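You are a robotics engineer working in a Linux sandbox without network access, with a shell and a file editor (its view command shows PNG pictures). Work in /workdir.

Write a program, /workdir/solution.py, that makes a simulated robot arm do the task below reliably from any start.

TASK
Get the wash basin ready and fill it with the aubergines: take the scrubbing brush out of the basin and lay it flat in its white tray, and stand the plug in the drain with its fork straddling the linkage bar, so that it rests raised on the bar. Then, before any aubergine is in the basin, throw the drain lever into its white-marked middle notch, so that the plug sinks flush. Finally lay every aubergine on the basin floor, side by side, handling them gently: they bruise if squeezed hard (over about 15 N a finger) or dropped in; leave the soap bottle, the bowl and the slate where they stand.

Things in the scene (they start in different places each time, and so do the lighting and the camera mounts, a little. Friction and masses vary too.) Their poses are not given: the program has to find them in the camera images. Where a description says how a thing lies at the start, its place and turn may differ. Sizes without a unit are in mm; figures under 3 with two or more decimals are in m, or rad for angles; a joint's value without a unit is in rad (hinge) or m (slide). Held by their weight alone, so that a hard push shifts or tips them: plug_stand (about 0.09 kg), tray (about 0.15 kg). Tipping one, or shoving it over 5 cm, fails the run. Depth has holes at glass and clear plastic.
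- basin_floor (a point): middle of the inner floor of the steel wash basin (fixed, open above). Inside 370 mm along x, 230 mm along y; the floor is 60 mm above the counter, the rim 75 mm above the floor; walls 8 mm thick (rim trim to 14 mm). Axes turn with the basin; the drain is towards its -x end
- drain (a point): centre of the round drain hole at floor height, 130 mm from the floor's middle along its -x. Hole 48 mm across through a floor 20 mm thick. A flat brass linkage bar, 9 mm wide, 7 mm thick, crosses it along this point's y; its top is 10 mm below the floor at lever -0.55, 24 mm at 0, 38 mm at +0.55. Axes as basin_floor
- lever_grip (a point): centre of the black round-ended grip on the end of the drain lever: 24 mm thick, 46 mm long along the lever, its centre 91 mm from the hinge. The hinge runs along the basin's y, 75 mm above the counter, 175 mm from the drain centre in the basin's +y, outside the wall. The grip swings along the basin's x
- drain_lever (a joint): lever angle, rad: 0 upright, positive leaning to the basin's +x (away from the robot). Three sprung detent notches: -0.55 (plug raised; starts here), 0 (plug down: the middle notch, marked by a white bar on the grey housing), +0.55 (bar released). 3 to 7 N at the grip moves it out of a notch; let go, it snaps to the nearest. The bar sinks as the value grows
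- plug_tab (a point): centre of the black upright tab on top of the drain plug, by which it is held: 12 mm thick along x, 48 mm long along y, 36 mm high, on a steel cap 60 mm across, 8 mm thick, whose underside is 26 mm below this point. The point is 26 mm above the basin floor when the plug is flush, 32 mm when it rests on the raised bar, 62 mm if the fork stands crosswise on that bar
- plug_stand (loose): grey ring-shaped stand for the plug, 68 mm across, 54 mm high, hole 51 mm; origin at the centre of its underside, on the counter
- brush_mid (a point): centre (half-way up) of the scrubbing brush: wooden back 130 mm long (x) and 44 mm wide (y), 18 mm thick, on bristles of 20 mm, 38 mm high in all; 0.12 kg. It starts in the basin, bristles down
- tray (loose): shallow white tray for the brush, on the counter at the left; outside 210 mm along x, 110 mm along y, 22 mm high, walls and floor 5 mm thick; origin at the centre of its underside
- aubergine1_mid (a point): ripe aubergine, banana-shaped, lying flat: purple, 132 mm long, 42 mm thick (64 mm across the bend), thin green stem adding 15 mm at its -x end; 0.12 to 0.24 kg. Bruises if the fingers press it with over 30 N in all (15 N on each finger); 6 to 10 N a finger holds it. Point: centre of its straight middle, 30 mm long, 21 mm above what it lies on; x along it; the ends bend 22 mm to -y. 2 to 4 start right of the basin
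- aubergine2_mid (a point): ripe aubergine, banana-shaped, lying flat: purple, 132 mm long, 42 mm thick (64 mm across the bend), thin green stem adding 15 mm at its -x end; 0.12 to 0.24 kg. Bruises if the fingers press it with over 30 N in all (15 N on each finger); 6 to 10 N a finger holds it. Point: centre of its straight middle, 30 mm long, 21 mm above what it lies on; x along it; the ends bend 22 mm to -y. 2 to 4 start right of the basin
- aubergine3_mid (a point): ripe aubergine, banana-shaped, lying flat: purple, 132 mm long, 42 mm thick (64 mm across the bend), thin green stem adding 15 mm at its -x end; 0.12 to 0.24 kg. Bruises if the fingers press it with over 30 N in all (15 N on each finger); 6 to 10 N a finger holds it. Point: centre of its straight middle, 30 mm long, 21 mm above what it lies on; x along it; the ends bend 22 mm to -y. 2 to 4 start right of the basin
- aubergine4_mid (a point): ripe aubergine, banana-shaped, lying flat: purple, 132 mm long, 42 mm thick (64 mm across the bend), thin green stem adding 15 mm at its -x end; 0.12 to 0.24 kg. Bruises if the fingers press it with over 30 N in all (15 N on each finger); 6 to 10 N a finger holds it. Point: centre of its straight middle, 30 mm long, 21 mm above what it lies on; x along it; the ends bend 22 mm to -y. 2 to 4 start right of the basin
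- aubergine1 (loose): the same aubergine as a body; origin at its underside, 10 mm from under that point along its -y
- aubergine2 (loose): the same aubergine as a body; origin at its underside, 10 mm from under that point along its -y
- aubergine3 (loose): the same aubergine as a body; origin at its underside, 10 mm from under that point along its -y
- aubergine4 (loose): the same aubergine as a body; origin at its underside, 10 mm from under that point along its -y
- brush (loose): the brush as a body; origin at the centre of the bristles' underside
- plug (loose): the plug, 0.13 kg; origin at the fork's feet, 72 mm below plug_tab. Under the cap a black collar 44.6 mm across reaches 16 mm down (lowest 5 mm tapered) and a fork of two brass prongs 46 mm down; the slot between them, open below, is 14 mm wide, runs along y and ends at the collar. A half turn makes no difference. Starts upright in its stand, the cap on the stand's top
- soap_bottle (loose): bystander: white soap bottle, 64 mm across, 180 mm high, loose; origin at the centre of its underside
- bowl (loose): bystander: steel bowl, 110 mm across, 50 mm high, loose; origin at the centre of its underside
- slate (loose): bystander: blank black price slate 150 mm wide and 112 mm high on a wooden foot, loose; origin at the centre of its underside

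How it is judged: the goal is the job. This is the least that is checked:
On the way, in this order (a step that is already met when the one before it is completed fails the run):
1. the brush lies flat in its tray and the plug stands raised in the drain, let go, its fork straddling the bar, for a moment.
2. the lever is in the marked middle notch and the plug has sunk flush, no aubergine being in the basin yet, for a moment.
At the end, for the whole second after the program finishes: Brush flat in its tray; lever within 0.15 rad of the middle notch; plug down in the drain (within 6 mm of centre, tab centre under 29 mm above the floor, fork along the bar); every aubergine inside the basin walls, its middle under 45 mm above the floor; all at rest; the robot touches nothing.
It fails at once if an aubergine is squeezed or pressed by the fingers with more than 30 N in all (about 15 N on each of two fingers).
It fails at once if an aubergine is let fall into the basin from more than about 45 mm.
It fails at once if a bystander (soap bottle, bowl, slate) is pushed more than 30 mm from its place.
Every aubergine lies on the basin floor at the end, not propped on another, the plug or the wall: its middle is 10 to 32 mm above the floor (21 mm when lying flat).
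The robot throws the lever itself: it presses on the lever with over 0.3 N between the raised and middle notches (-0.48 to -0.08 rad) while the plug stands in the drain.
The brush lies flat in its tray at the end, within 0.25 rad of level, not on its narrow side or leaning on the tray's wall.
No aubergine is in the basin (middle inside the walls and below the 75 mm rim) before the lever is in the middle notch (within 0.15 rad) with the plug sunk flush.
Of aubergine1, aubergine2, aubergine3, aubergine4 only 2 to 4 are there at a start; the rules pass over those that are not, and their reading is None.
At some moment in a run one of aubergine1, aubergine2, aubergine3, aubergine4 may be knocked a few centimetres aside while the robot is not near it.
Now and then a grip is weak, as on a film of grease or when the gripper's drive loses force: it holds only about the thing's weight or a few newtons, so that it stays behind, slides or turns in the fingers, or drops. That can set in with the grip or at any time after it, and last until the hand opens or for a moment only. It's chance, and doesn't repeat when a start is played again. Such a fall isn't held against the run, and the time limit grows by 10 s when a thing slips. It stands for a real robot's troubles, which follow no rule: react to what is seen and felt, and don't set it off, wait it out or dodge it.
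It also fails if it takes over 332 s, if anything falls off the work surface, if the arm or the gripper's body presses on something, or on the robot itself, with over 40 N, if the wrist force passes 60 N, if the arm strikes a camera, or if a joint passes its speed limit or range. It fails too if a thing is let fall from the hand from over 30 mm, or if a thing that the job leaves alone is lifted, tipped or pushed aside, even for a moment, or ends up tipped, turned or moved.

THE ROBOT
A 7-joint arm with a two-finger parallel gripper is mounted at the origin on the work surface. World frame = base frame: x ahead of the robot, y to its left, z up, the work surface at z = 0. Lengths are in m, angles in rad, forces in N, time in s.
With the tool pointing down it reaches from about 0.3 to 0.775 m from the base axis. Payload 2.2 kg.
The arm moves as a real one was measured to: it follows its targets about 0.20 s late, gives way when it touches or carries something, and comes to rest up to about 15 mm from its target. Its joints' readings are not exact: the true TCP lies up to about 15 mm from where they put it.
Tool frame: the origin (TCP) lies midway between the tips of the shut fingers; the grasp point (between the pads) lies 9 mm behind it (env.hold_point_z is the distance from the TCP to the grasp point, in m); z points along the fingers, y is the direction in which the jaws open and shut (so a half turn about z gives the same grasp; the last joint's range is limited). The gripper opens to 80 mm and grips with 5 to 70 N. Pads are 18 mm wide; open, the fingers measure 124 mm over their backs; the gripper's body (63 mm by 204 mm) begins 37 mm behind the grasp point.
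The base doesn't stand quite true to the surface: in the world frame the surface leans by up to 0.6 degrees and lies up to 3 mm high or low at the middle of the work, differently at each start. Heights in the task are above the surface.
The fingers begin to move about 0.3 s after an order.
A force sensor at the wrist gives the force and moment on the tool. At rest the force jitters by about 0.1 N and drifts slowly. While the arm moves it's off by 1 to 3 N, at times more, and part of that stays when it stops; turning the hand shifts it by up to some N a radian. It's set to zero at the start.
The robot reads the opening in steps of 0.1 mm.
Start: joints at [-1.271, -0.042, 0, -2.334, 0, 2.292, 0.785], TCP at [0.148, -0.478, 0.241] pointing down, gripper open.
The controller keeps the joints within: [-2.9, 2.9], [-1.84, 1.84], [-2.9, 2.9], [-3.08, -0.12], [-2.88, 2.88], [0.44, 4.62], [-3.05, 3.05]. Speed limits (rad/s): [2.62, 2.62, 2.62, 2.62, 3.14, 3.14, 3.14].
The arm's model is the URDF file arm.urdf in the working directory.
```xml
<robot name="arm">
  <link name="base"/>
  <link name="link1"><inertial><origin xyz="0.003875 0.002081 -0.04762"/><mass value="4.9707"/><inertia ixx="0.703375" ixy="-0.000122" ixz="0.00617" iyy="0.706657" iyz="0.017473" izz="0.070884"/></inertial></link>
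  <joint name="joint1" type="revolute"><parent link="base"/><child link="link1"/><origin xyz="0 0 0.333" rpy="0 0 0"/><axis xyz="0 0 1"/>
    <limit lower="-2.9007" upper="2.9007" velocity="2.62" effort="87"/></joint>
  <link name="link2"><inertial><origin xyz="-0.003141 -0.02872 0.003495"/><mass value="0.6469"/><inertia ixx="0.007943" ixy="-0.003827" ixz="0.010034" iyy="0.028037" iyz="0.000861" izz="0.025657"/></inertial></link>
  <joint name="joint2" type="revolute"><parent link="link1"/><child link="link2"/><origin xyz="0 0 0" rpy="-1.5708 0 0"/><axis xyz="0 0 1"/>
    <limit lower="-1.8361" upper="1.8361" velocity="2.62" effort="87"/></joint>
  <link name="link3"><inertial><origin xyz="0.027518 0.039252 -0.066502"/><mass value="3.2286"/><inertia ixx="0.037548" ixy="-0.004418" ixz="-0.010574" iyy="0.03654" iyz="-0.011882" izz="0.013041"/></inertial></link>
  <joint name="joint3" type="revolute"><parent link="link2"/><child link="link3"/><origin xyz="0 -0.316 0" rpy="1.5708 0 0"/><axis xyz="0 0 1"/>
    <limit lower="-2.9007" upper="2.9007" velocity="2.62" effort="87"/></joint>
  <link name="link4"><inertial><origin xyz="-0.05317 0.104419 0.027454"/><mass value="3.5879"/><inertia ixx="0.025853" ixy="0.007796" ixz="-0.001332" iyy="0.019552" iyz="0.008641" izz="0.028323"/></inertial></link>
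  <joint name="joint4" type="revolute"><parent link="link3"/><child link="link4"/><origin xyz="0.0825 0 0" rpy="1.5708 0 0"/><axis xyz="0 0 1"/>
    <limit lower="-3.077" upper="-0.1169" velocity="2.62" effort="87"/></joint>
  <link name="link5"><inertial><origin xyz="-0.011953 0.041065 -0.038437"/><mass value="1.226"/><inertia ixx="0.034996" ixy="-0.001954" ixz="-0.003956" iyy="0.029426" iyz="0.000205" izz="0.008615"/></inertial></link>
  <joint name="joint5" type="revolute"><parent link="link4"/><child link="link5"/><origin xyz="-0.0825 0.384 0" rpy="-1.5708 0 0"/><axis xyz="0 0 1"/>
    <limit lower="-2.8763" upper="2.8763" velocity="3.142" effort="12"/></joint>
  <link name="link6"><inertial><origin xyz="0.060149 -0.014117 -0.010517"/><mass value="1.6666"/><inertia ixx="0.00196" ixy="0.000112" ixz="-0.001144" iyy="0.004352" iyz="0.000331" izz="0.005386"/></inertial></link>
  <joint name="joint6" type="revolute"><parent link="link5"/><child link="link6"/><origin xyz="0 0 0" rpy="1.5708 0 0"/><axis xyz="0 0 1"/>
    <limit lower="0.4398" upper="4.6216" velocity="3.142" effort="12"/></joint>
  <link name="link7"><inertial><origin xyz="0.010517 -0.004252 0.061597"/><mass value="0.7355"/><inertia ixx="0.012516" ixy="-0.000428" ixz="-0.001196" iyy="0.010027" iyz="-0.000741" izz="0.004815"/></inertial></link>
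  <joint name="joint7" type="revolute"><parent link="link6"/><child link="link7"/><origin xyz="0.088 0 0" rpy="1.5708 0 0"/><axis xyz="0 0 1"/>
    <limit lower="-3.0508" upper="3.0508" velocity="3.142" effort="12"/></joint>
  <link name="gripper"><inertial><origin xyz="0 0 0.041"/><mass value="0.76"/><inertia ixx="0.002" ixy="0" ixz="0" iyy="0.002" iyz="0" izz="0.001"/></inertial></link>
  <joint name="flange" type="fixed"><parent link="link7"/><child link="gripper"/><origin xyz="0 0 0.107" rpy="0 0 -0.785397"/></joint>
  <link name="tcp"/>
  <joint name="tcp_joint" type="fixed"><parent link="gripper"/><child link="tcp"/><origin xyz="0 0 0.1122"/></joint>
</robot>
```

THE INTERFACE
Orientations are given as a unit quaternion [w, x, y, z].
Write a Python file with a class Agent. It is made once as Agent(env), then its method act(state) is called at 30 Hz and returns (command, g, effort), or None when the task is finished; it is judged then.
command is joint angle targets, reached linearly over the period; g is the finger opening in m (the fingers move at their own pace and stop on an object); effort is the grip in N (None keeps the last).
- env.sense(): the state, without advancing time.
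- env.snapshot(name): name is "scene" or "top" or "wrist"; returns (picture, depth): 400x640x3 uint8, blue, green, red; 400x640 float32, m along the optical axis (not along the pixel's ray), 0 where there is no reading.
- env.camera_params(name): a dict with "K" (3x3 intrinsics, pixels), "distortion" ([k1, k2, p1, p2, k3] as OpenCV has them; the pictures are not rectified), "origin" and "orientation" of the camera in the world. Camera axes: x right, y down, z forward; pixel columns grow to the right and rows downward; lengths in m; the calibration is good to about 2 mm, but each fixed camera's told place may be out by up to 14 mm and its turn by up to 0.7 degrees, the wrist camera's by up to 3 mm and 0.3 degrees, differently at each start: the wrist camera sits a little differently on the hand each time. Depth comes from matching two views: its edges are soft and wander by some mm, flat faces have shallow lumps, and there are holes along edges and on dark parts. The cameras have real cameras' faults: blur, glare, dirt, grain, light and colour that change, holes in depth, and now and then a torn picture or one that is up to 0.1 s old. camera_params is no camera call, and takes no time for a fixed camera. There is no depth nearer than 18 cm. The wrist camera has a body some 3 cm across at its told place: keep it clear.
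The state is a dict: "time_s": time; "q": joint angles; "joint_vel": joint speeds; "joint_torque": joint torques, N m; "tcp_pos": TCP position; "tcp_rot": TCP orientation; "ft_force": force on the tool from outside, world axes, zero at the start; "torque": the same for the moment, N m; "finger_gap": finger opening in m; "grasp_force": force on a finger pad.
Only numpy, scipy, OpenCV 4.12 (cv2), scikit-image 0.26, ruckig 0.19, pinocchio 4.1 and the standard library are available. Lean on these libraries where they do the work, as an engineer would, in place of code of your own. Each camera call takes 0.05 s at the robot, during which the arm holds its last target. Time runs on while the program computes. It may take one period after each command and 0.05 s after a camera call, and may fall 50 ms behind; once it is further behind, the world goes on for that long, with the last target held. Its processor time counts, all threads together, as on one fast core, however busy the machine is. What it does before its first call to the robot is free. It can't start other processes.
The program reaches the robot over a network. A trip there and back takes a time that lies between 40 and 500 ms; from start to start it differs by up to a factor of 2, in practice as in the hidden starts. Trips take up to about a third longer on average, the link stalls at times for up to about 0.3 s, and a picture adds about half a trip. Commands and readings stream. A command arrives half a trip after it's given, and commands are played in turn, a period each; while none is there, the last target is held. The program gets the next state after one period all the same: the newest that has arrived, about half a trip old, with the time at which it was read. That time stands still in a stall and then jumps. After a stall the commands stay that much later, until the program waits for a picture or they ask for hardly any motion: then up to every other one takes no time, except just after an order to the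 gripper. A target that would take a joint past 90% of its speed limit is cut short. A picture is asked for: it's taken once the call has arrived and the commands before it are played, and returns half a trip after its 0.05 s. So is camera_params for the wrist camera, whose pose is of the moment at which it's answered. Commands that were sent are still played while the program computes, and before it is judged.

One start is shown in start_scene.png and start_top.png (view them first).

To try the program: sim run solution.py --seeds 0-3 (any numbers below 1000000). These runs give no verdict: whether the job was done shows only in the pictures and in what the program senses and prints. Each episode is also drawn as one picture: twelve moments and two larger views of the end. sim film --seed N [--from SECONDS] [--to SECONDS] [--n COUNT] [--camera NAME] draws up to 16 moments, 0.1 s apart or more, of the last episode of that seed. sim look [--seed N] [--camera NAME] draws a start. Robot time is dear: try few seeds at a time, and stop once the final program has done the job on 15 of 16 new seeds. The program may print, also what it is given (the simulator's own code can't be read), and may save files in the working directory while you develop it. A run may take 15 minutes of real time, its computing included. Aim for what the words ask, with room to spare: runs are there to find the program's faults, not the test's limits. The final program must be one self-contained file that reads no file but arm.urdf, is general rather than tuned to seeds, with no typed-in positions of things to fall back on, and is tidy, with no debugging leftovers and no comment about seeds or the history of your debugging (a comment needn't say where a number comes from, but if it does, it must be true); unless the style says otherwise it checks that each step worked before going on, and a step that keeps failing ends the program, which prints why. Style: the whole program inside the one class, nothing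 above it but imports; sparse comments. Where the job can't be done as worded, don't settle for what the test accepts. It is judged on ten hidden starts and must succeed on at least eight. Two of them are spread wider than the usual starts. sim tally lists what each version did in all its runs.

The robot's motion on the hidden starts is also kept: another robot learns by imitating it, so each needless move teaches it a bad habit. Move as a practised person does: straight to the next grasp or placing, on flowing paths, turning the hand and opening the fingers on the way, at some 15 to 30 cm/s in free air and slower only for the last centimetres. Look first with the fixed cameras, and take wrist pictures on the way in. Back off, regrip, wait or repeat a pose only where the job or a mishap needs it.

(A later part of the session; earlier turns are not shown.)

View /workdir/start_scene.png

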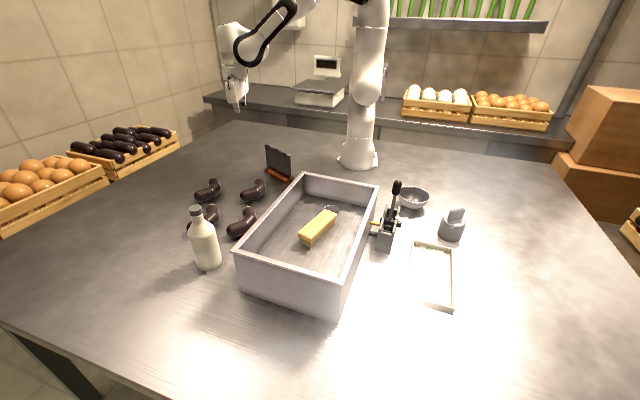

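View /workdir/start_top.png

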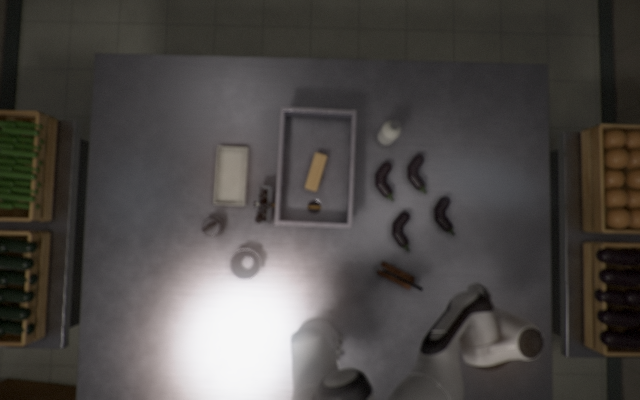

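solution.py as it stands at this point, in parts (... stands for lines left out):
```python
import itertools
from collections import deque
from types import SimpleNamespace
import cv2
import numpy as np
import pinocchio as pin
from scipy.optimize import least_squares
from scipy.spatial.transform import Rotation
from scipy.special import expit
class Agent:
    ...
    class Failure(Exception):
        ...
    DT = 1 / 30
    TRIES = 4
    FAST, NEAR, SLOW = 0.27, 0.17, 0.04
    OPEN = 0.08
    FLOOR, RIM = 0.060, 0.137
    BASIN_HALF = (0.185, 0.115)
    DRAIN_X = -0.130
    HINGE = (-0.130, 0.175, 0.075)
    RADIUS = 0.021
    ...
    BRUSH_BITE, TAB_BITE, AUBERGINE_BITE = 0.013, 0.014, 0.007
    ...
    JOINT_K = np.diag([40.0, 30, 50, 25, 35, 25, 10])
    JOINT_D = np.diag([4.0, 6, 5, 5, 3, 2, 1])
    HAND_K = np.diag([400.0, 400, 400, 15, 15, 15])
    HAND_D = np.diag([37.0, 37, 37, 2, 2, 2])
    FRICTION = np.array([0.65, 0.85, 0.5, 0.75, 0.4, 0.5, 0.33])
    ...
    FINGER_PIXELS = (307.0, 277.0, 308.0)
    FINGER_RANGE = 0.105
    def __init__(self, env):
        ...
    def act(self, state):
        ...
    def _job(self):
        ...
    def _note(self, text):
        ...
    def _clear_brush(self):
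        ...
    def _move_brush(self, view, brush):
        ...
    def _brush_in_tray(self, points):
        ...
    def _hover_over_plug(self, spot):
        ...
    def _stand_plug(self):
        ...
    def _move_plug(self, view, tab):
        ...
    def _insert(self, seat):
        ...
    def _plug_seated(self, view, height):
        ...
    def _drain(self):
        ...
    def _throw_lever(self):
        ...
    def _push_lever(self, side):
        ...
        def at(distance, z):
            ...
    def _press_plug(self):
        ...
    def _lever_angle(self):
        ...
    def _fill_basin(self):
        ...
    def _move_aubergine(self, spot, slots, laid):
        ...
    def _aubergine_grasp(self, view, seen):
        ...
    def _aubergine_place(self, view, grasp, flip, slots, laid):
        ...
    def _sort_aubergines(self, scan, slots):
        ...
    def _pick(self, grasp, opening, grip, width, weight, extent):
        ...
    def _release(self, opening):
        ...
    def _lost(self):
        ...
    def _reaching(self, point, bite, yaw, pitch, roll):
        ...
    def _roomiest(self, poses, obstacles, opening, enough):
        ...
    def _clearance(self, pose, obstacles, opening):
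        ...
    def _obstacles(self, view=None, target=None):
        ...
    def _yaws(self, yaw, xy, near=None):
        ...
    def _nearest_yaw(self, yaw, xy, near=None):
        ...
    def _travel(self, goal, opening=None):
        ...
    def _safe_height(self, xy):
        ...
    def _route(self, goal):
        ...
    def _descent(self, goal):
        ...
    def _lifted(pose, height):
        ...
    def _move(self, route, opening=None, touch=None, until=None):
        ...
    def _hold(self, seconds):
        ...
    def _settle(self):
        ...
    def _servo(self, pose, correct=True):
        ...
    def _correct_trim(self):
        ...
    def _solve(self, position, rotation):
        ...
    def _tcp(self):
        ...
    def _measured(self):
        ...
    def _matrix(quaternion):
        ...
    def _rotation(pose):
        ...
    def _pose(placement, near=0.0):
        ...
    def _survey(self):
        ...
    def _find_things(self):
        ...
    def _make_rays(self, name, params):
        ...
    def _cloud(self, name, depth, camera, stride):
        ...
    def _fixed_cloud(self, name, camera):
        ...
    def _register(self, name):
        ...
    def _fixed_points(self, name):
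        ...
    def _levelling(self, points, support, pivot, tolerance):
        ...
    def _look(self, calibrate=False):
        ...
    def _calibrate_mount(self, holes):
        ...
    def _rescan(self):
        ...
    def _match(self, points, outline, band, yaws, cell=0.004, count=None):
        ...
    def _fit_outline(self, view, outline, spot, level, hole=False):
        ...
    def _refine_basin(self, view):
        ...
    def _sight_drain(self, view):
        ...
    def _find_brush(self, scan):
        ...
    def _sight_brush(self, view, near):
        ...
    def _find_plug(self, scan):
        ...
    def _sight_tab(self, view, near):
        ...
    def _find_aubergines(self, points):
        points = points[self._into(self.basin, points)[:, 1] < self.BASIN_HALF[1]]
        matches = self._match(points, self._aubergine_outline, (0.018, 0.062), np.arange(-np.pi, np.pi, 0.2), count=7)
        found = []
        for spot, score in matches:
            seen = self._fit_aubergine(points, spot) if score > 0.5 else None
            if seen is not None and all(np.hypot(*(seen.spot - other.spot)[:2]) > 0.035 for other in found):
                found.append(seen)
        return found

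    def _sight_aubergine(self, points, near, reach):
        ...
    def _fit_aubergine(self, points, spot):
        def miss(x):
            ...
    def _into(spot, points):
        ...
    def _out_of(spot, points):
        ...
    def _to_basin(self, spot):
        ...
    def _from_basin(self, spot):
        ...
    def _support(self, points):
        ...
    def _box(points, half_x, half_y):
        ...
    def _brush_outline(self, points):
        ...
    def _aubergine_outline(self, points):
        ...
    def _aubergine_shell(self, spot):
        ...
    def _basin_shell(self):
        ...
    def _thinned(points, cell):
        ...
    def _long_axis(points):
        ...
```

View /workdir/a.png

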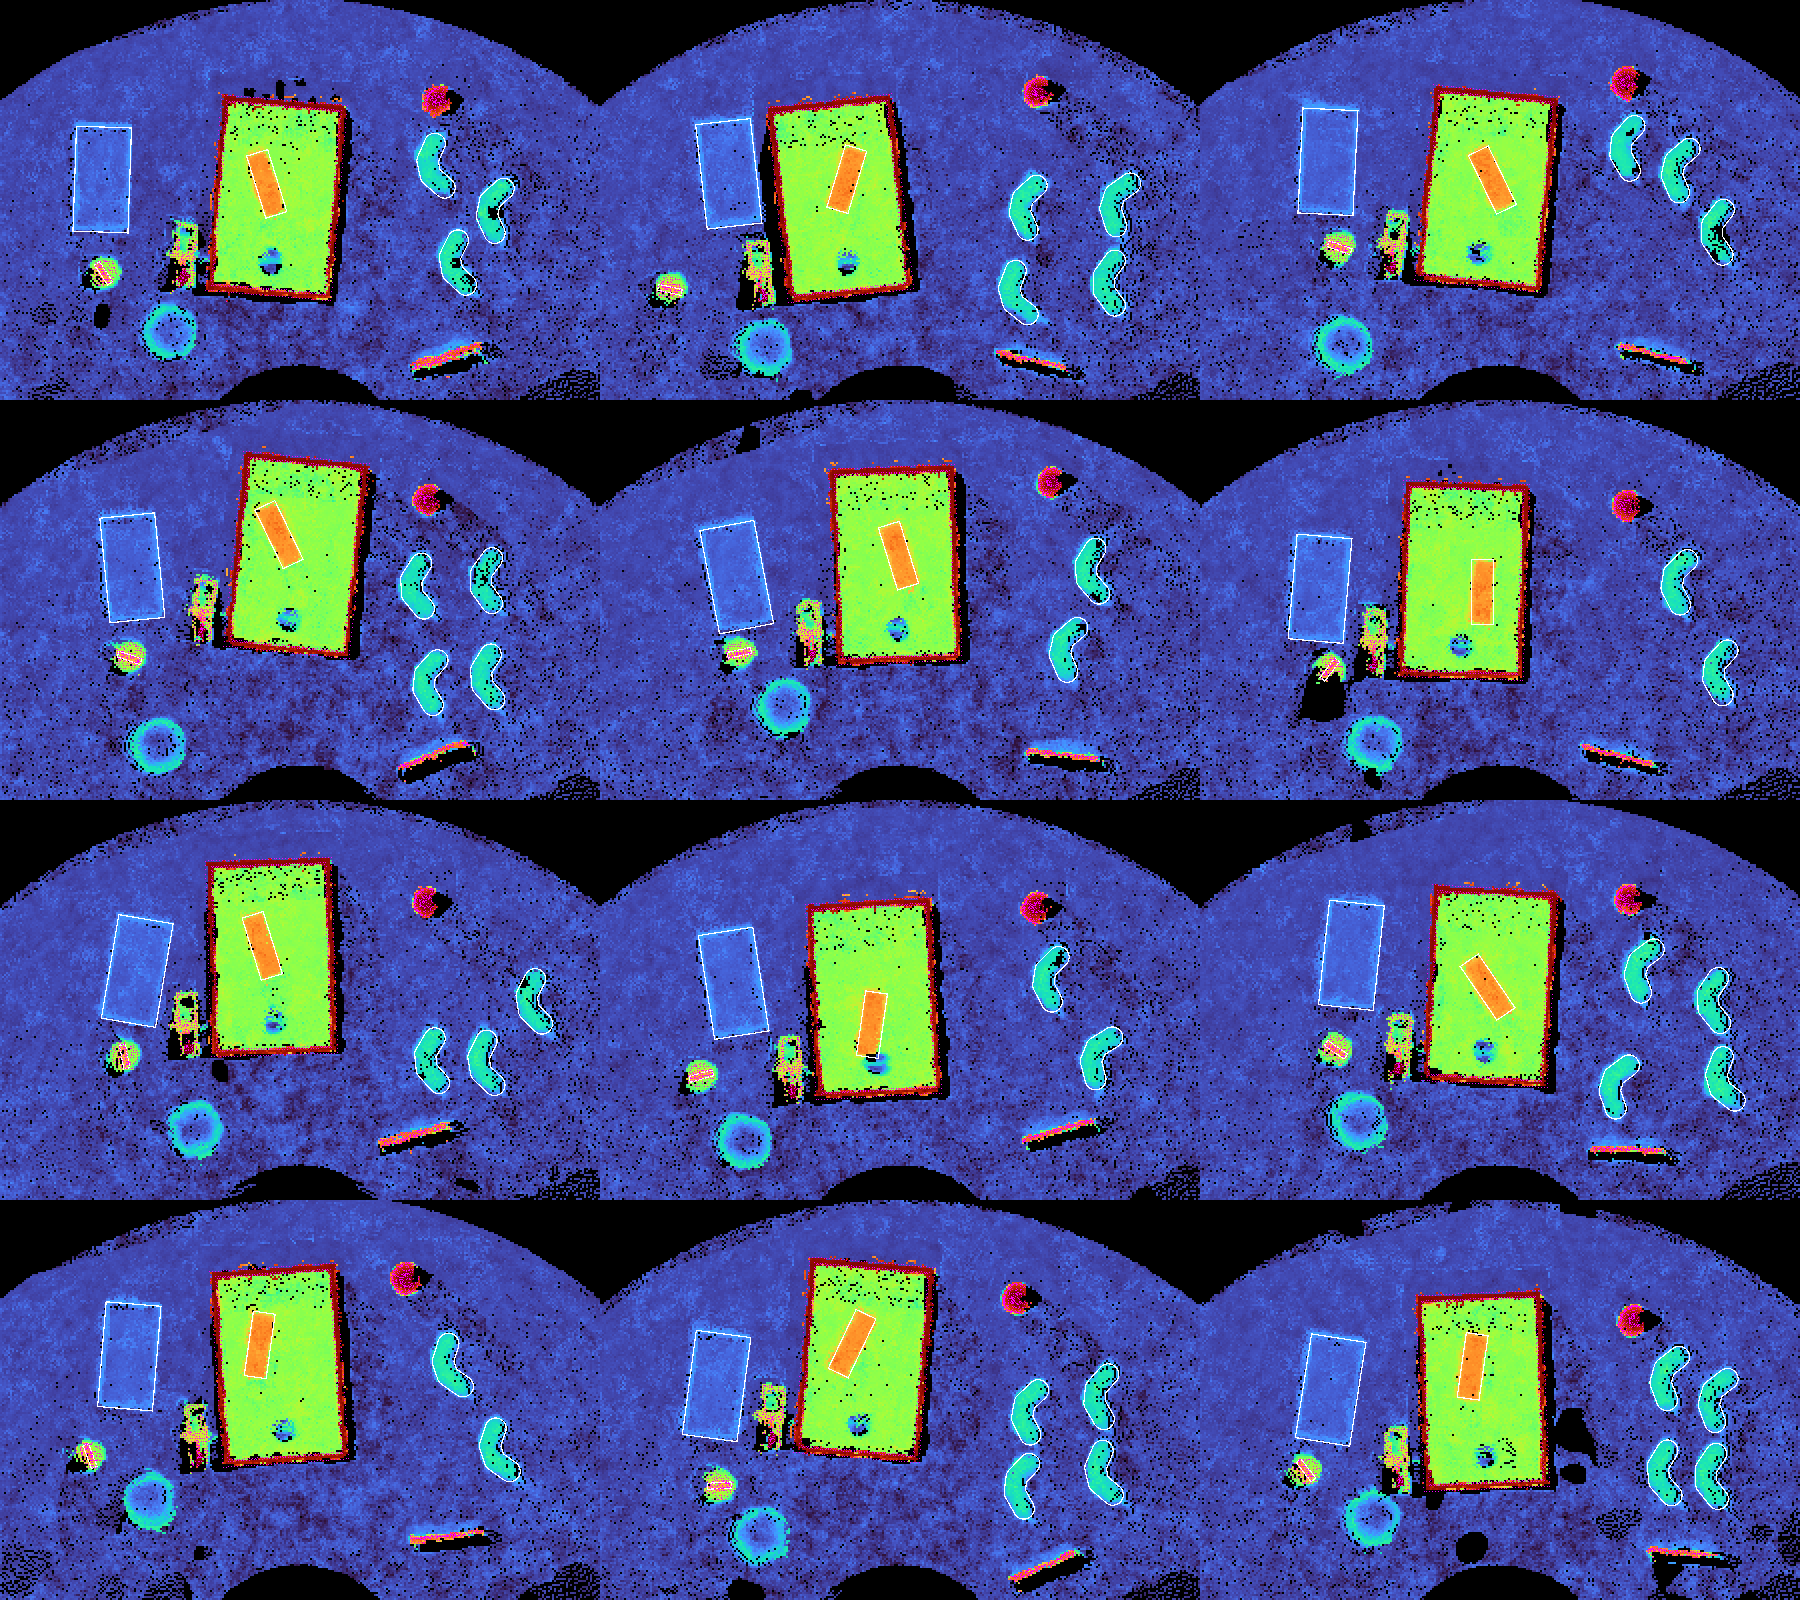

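```bash
cd /workdir; sed -i 's/seen = self._fit_aubergine(points, spot) if score > 0.5 else None/seen = self._fit_aubergine(points, spot) if score > 0.65 else None/' solution.py
cat > hook.py <<'E'

import pickle, time as _t, traceback
np.set_printoptions(precision=4,suppress=True,linewidth=200)
Base=Agent
class Spy:
    def __init__(s,e):s.e=e;s.pics=[]
    def __getattr__(s,k):return getattr(s.e,k)
    def snapshot(s,n):
        r=s.e.snapshot(n);s.pics.append(dict(n=n,im=r[0],d=r[1],st=s.e.sense(),p=s.e.camera_params(n) if n!='wrist' else None));return r
class Agent(Base):
    def __init__(s,env):
        super().__init__(Spy(env));s.log=[];s.views=[]
    def act(s,st):
        try:r=super().act(st)
        except Exception: print(traceback.format_exc());r=None
        if r is None:
            name=f'd/run{int(_t.time()*1000)%10**9}.pkl';print(name);pickle.dump((s.log,s.env.pics,s.views),open(name,'wb'))
        else:s.log.append(dict(st=st,cmd=r[0],g=r[1],ref=s.pose.copy(),meas=s._measured(),trim=s.trim.copy()))
        return r
    def _look(s,**k):
        v=yield from super()._look(**k);s.views.append(dict(i=len(s.env.pics)-1,cam=v.camera.homogeneous,basin=s.basin.copy(),mount=s.mount.homogeneous,pose=s._measured()));return v
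    def _move(s,route,*a,**k):
        r=yield from super()._move(route,*a,**k)
        if r!='done':s._note('move '+r)
        return r
    def _roomiest(s,*a):
        r=super()._roomiest(*a);s._note(f'room {r[1]*1e3:.1f} {r[0]}');return r
    def _pick(s,g,*a):
        r=yield from super()._pick(g,*a);s._note(f'pick {r} err {((s._measured()-g)*1e3).round(1)} gap {s.state["finger_gap"]*1e3:.1f} F {s.state["grasp_force"]:.1f}');return r
    def _release(s,o):
        f=s.state['ft_force']-np.median([l['st']['ft_force'] for l in s.log[-50:-25]],0)
        s._note(f'release err {((s._measured()-s.pose)*1e3).round(1)} gap {s.state["finger_gap"]*1e3:.1f} dF {f.round(1)}');yield from super()._release(o)
    def _sight_tab(s,*a):
        r=super()._sight_tab(*a);s._note(f'tab {r and (s._to_basin(r.spot),round(r.top,4))}');return r
    def _sight_drain(s,*a):
        r=super()._sight_drain(*a);s._note(f'drain {None if r is None else s._to_basin(r)}');return r
    def _lever_angle(s):
        r=super()._lever_angle();s._note(f'lever {r:.2f}');return r
    def _calibrate_mount(s,h):
        a=s.mount.translation.copy();super()._calibrate_mount(h);s._note(f'mount {(s.mount.translation-a)*1e3}')
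    def _aubergine_place(s,*a):
        r=super()._aubergine_place(*a);s._note(f'place {r[1]} {r[0][4:]}');return r
    def _sort_aubergines(s,*a):
        r=super()._sort_aubergines(*a);s._note(f'sort {r}');return r
E
cat > dev.sh <<'E'
cat solution.py hook.py > dev.py; sim run dev.py --seeds $1
E
sh dev.sh 0
```

```text
seed 0: ran (64.56 s, 0.41 s of it while the program computed)
  peaks (forces smoothed over 0.04 s; joint_speed as a share of its limit): {'wrist_N': 19.97, 'joint_speed': 0.55}
  printed:
      4.5 s: mount [ 0.4065 -0.5364  1.7216]
      4.5 s: room 10.4 [0.588  0.073  0.0852 0.3402 0.     0.2   ]
      6.9 s: pick True err [-0.3 -0.2  1.  -0.8 -1.  -1.2] gap 45.2 F 29.5
      6.9 s: room 56.6 [ 0.5997  0.3986  0.03   -0.0314  0.      0.    ]
     10.1 s: release err [ 2.3  0.7 10.2 -7.  -1.9  3.4] gap 45.2 dF [-0.6 -0.5  4.4]
     12.7 s: tab (array([-0.1843,  0.3387, -2.3846]), np.float64(0.0978))
     12.7 s: room 42.8 [0.4052 0.3994 0.0838 0.6756 0.     0.    ]
     15.0 s: pick True err [-0.1 -0.5 -0.   0.2 -0.7 -3.2] gap 11.8 F 44.8
     18.5 s: drain [-0.1301  0.0011  0.    ]
     21.1 s: move touched
     21.3 s: release err [ 0.7  0.4  2.2 -0.4 -1.1 -2. ] gap 11.8 dF [-1.3  0.1  3.4]
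     23.5 s: tab (array([-0.1289, -0.    ,  1.5753]), np.float64(0.1096))
     28.7 s: lever -0.03
     28.7 s: tab (array([-0.1277,  0.0011,  1.6002]), np.float64(0.1036))
     31.4 s: room 9.9 [ 0.6305 -0.2579  0.0141  0.1297  0.      0.    ]
     34.0 s: pick True err [ 0.5 -0.2  1.4  1.2  0.1 -0.8] gap 41.8 F 10.3
     37.3 s: place [0.07   0.008  1.5708] [0. 0.]
     39.0 s: release err [ 0.4 -0.3  4.5  4.6 -0.1 -2.9] gap 41.8 dF [ 0.1  0.2 -0.3]
     42.5 s: room 19.0 [ 0.4313 -0.3058  0.014   0.2046  0.      0.    ]
     45.0 s: pick True err [ 0.8 -0.1  2.  -3.9 -2.2  0.3] gap 41.8 F 9.1
     48.4 s: place [0.     0.008  1.5708] [0. 0.]
     50.0 s: move touched
     50.0 s: release err [ 0.6  0.1  4.6  0.8 -1.9 -2.7] gap 41.8 dF [ 0.2  0.5 -0.1]
     53.7 s: room 36.7 [ 0.5432 -0.3845  0.014  -0.1863  0.      0.    ]
     56.1 s: pick True err [ 0.1  0.3  1.4  0.2 -0.3  2.6] gap 41.8 F 9.6
     59.6 s: place [-0.07   -0.02    1.5708] [0. 0.]
     60.8 s: move touched
     60.8 s: release err [ 0.8 -0.2 21.2 -1.1 -5.6 -4.9] gap 41.8 dF [-2.3 -1.6 10.2]
     62.7 s: room -5.9 [0.5181 0.0655 0.0743 1.7831 0.     0.3   ]
     62.7 s: room -4.9 [ 0.5199  0.0634  0.0745 -1.3585 -0.36   -0.1   ]
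     62.7 s: room -5.9 [ 0.4871  0.008   0.0742  2.218  -0.12    0.2   ]
     62.7 s: room -5.3 [ 0.4908  0.0066  0.0745  2.218   0.36   -0.1   ]
     62.7 s: sort ([], [array([0.0726, 0.0043, 1.589 ]), array([-0.045 ,  0.0187,  1.8618]), array([-0.0718, -0.0414,  2.2967]), array([-0.0803,  0.004 ,  1.2747])])
    Done.
    d/run222216043.pkl
seed 0 drawn, picture: /workdir/pics/film_14_0.png
1 run
```

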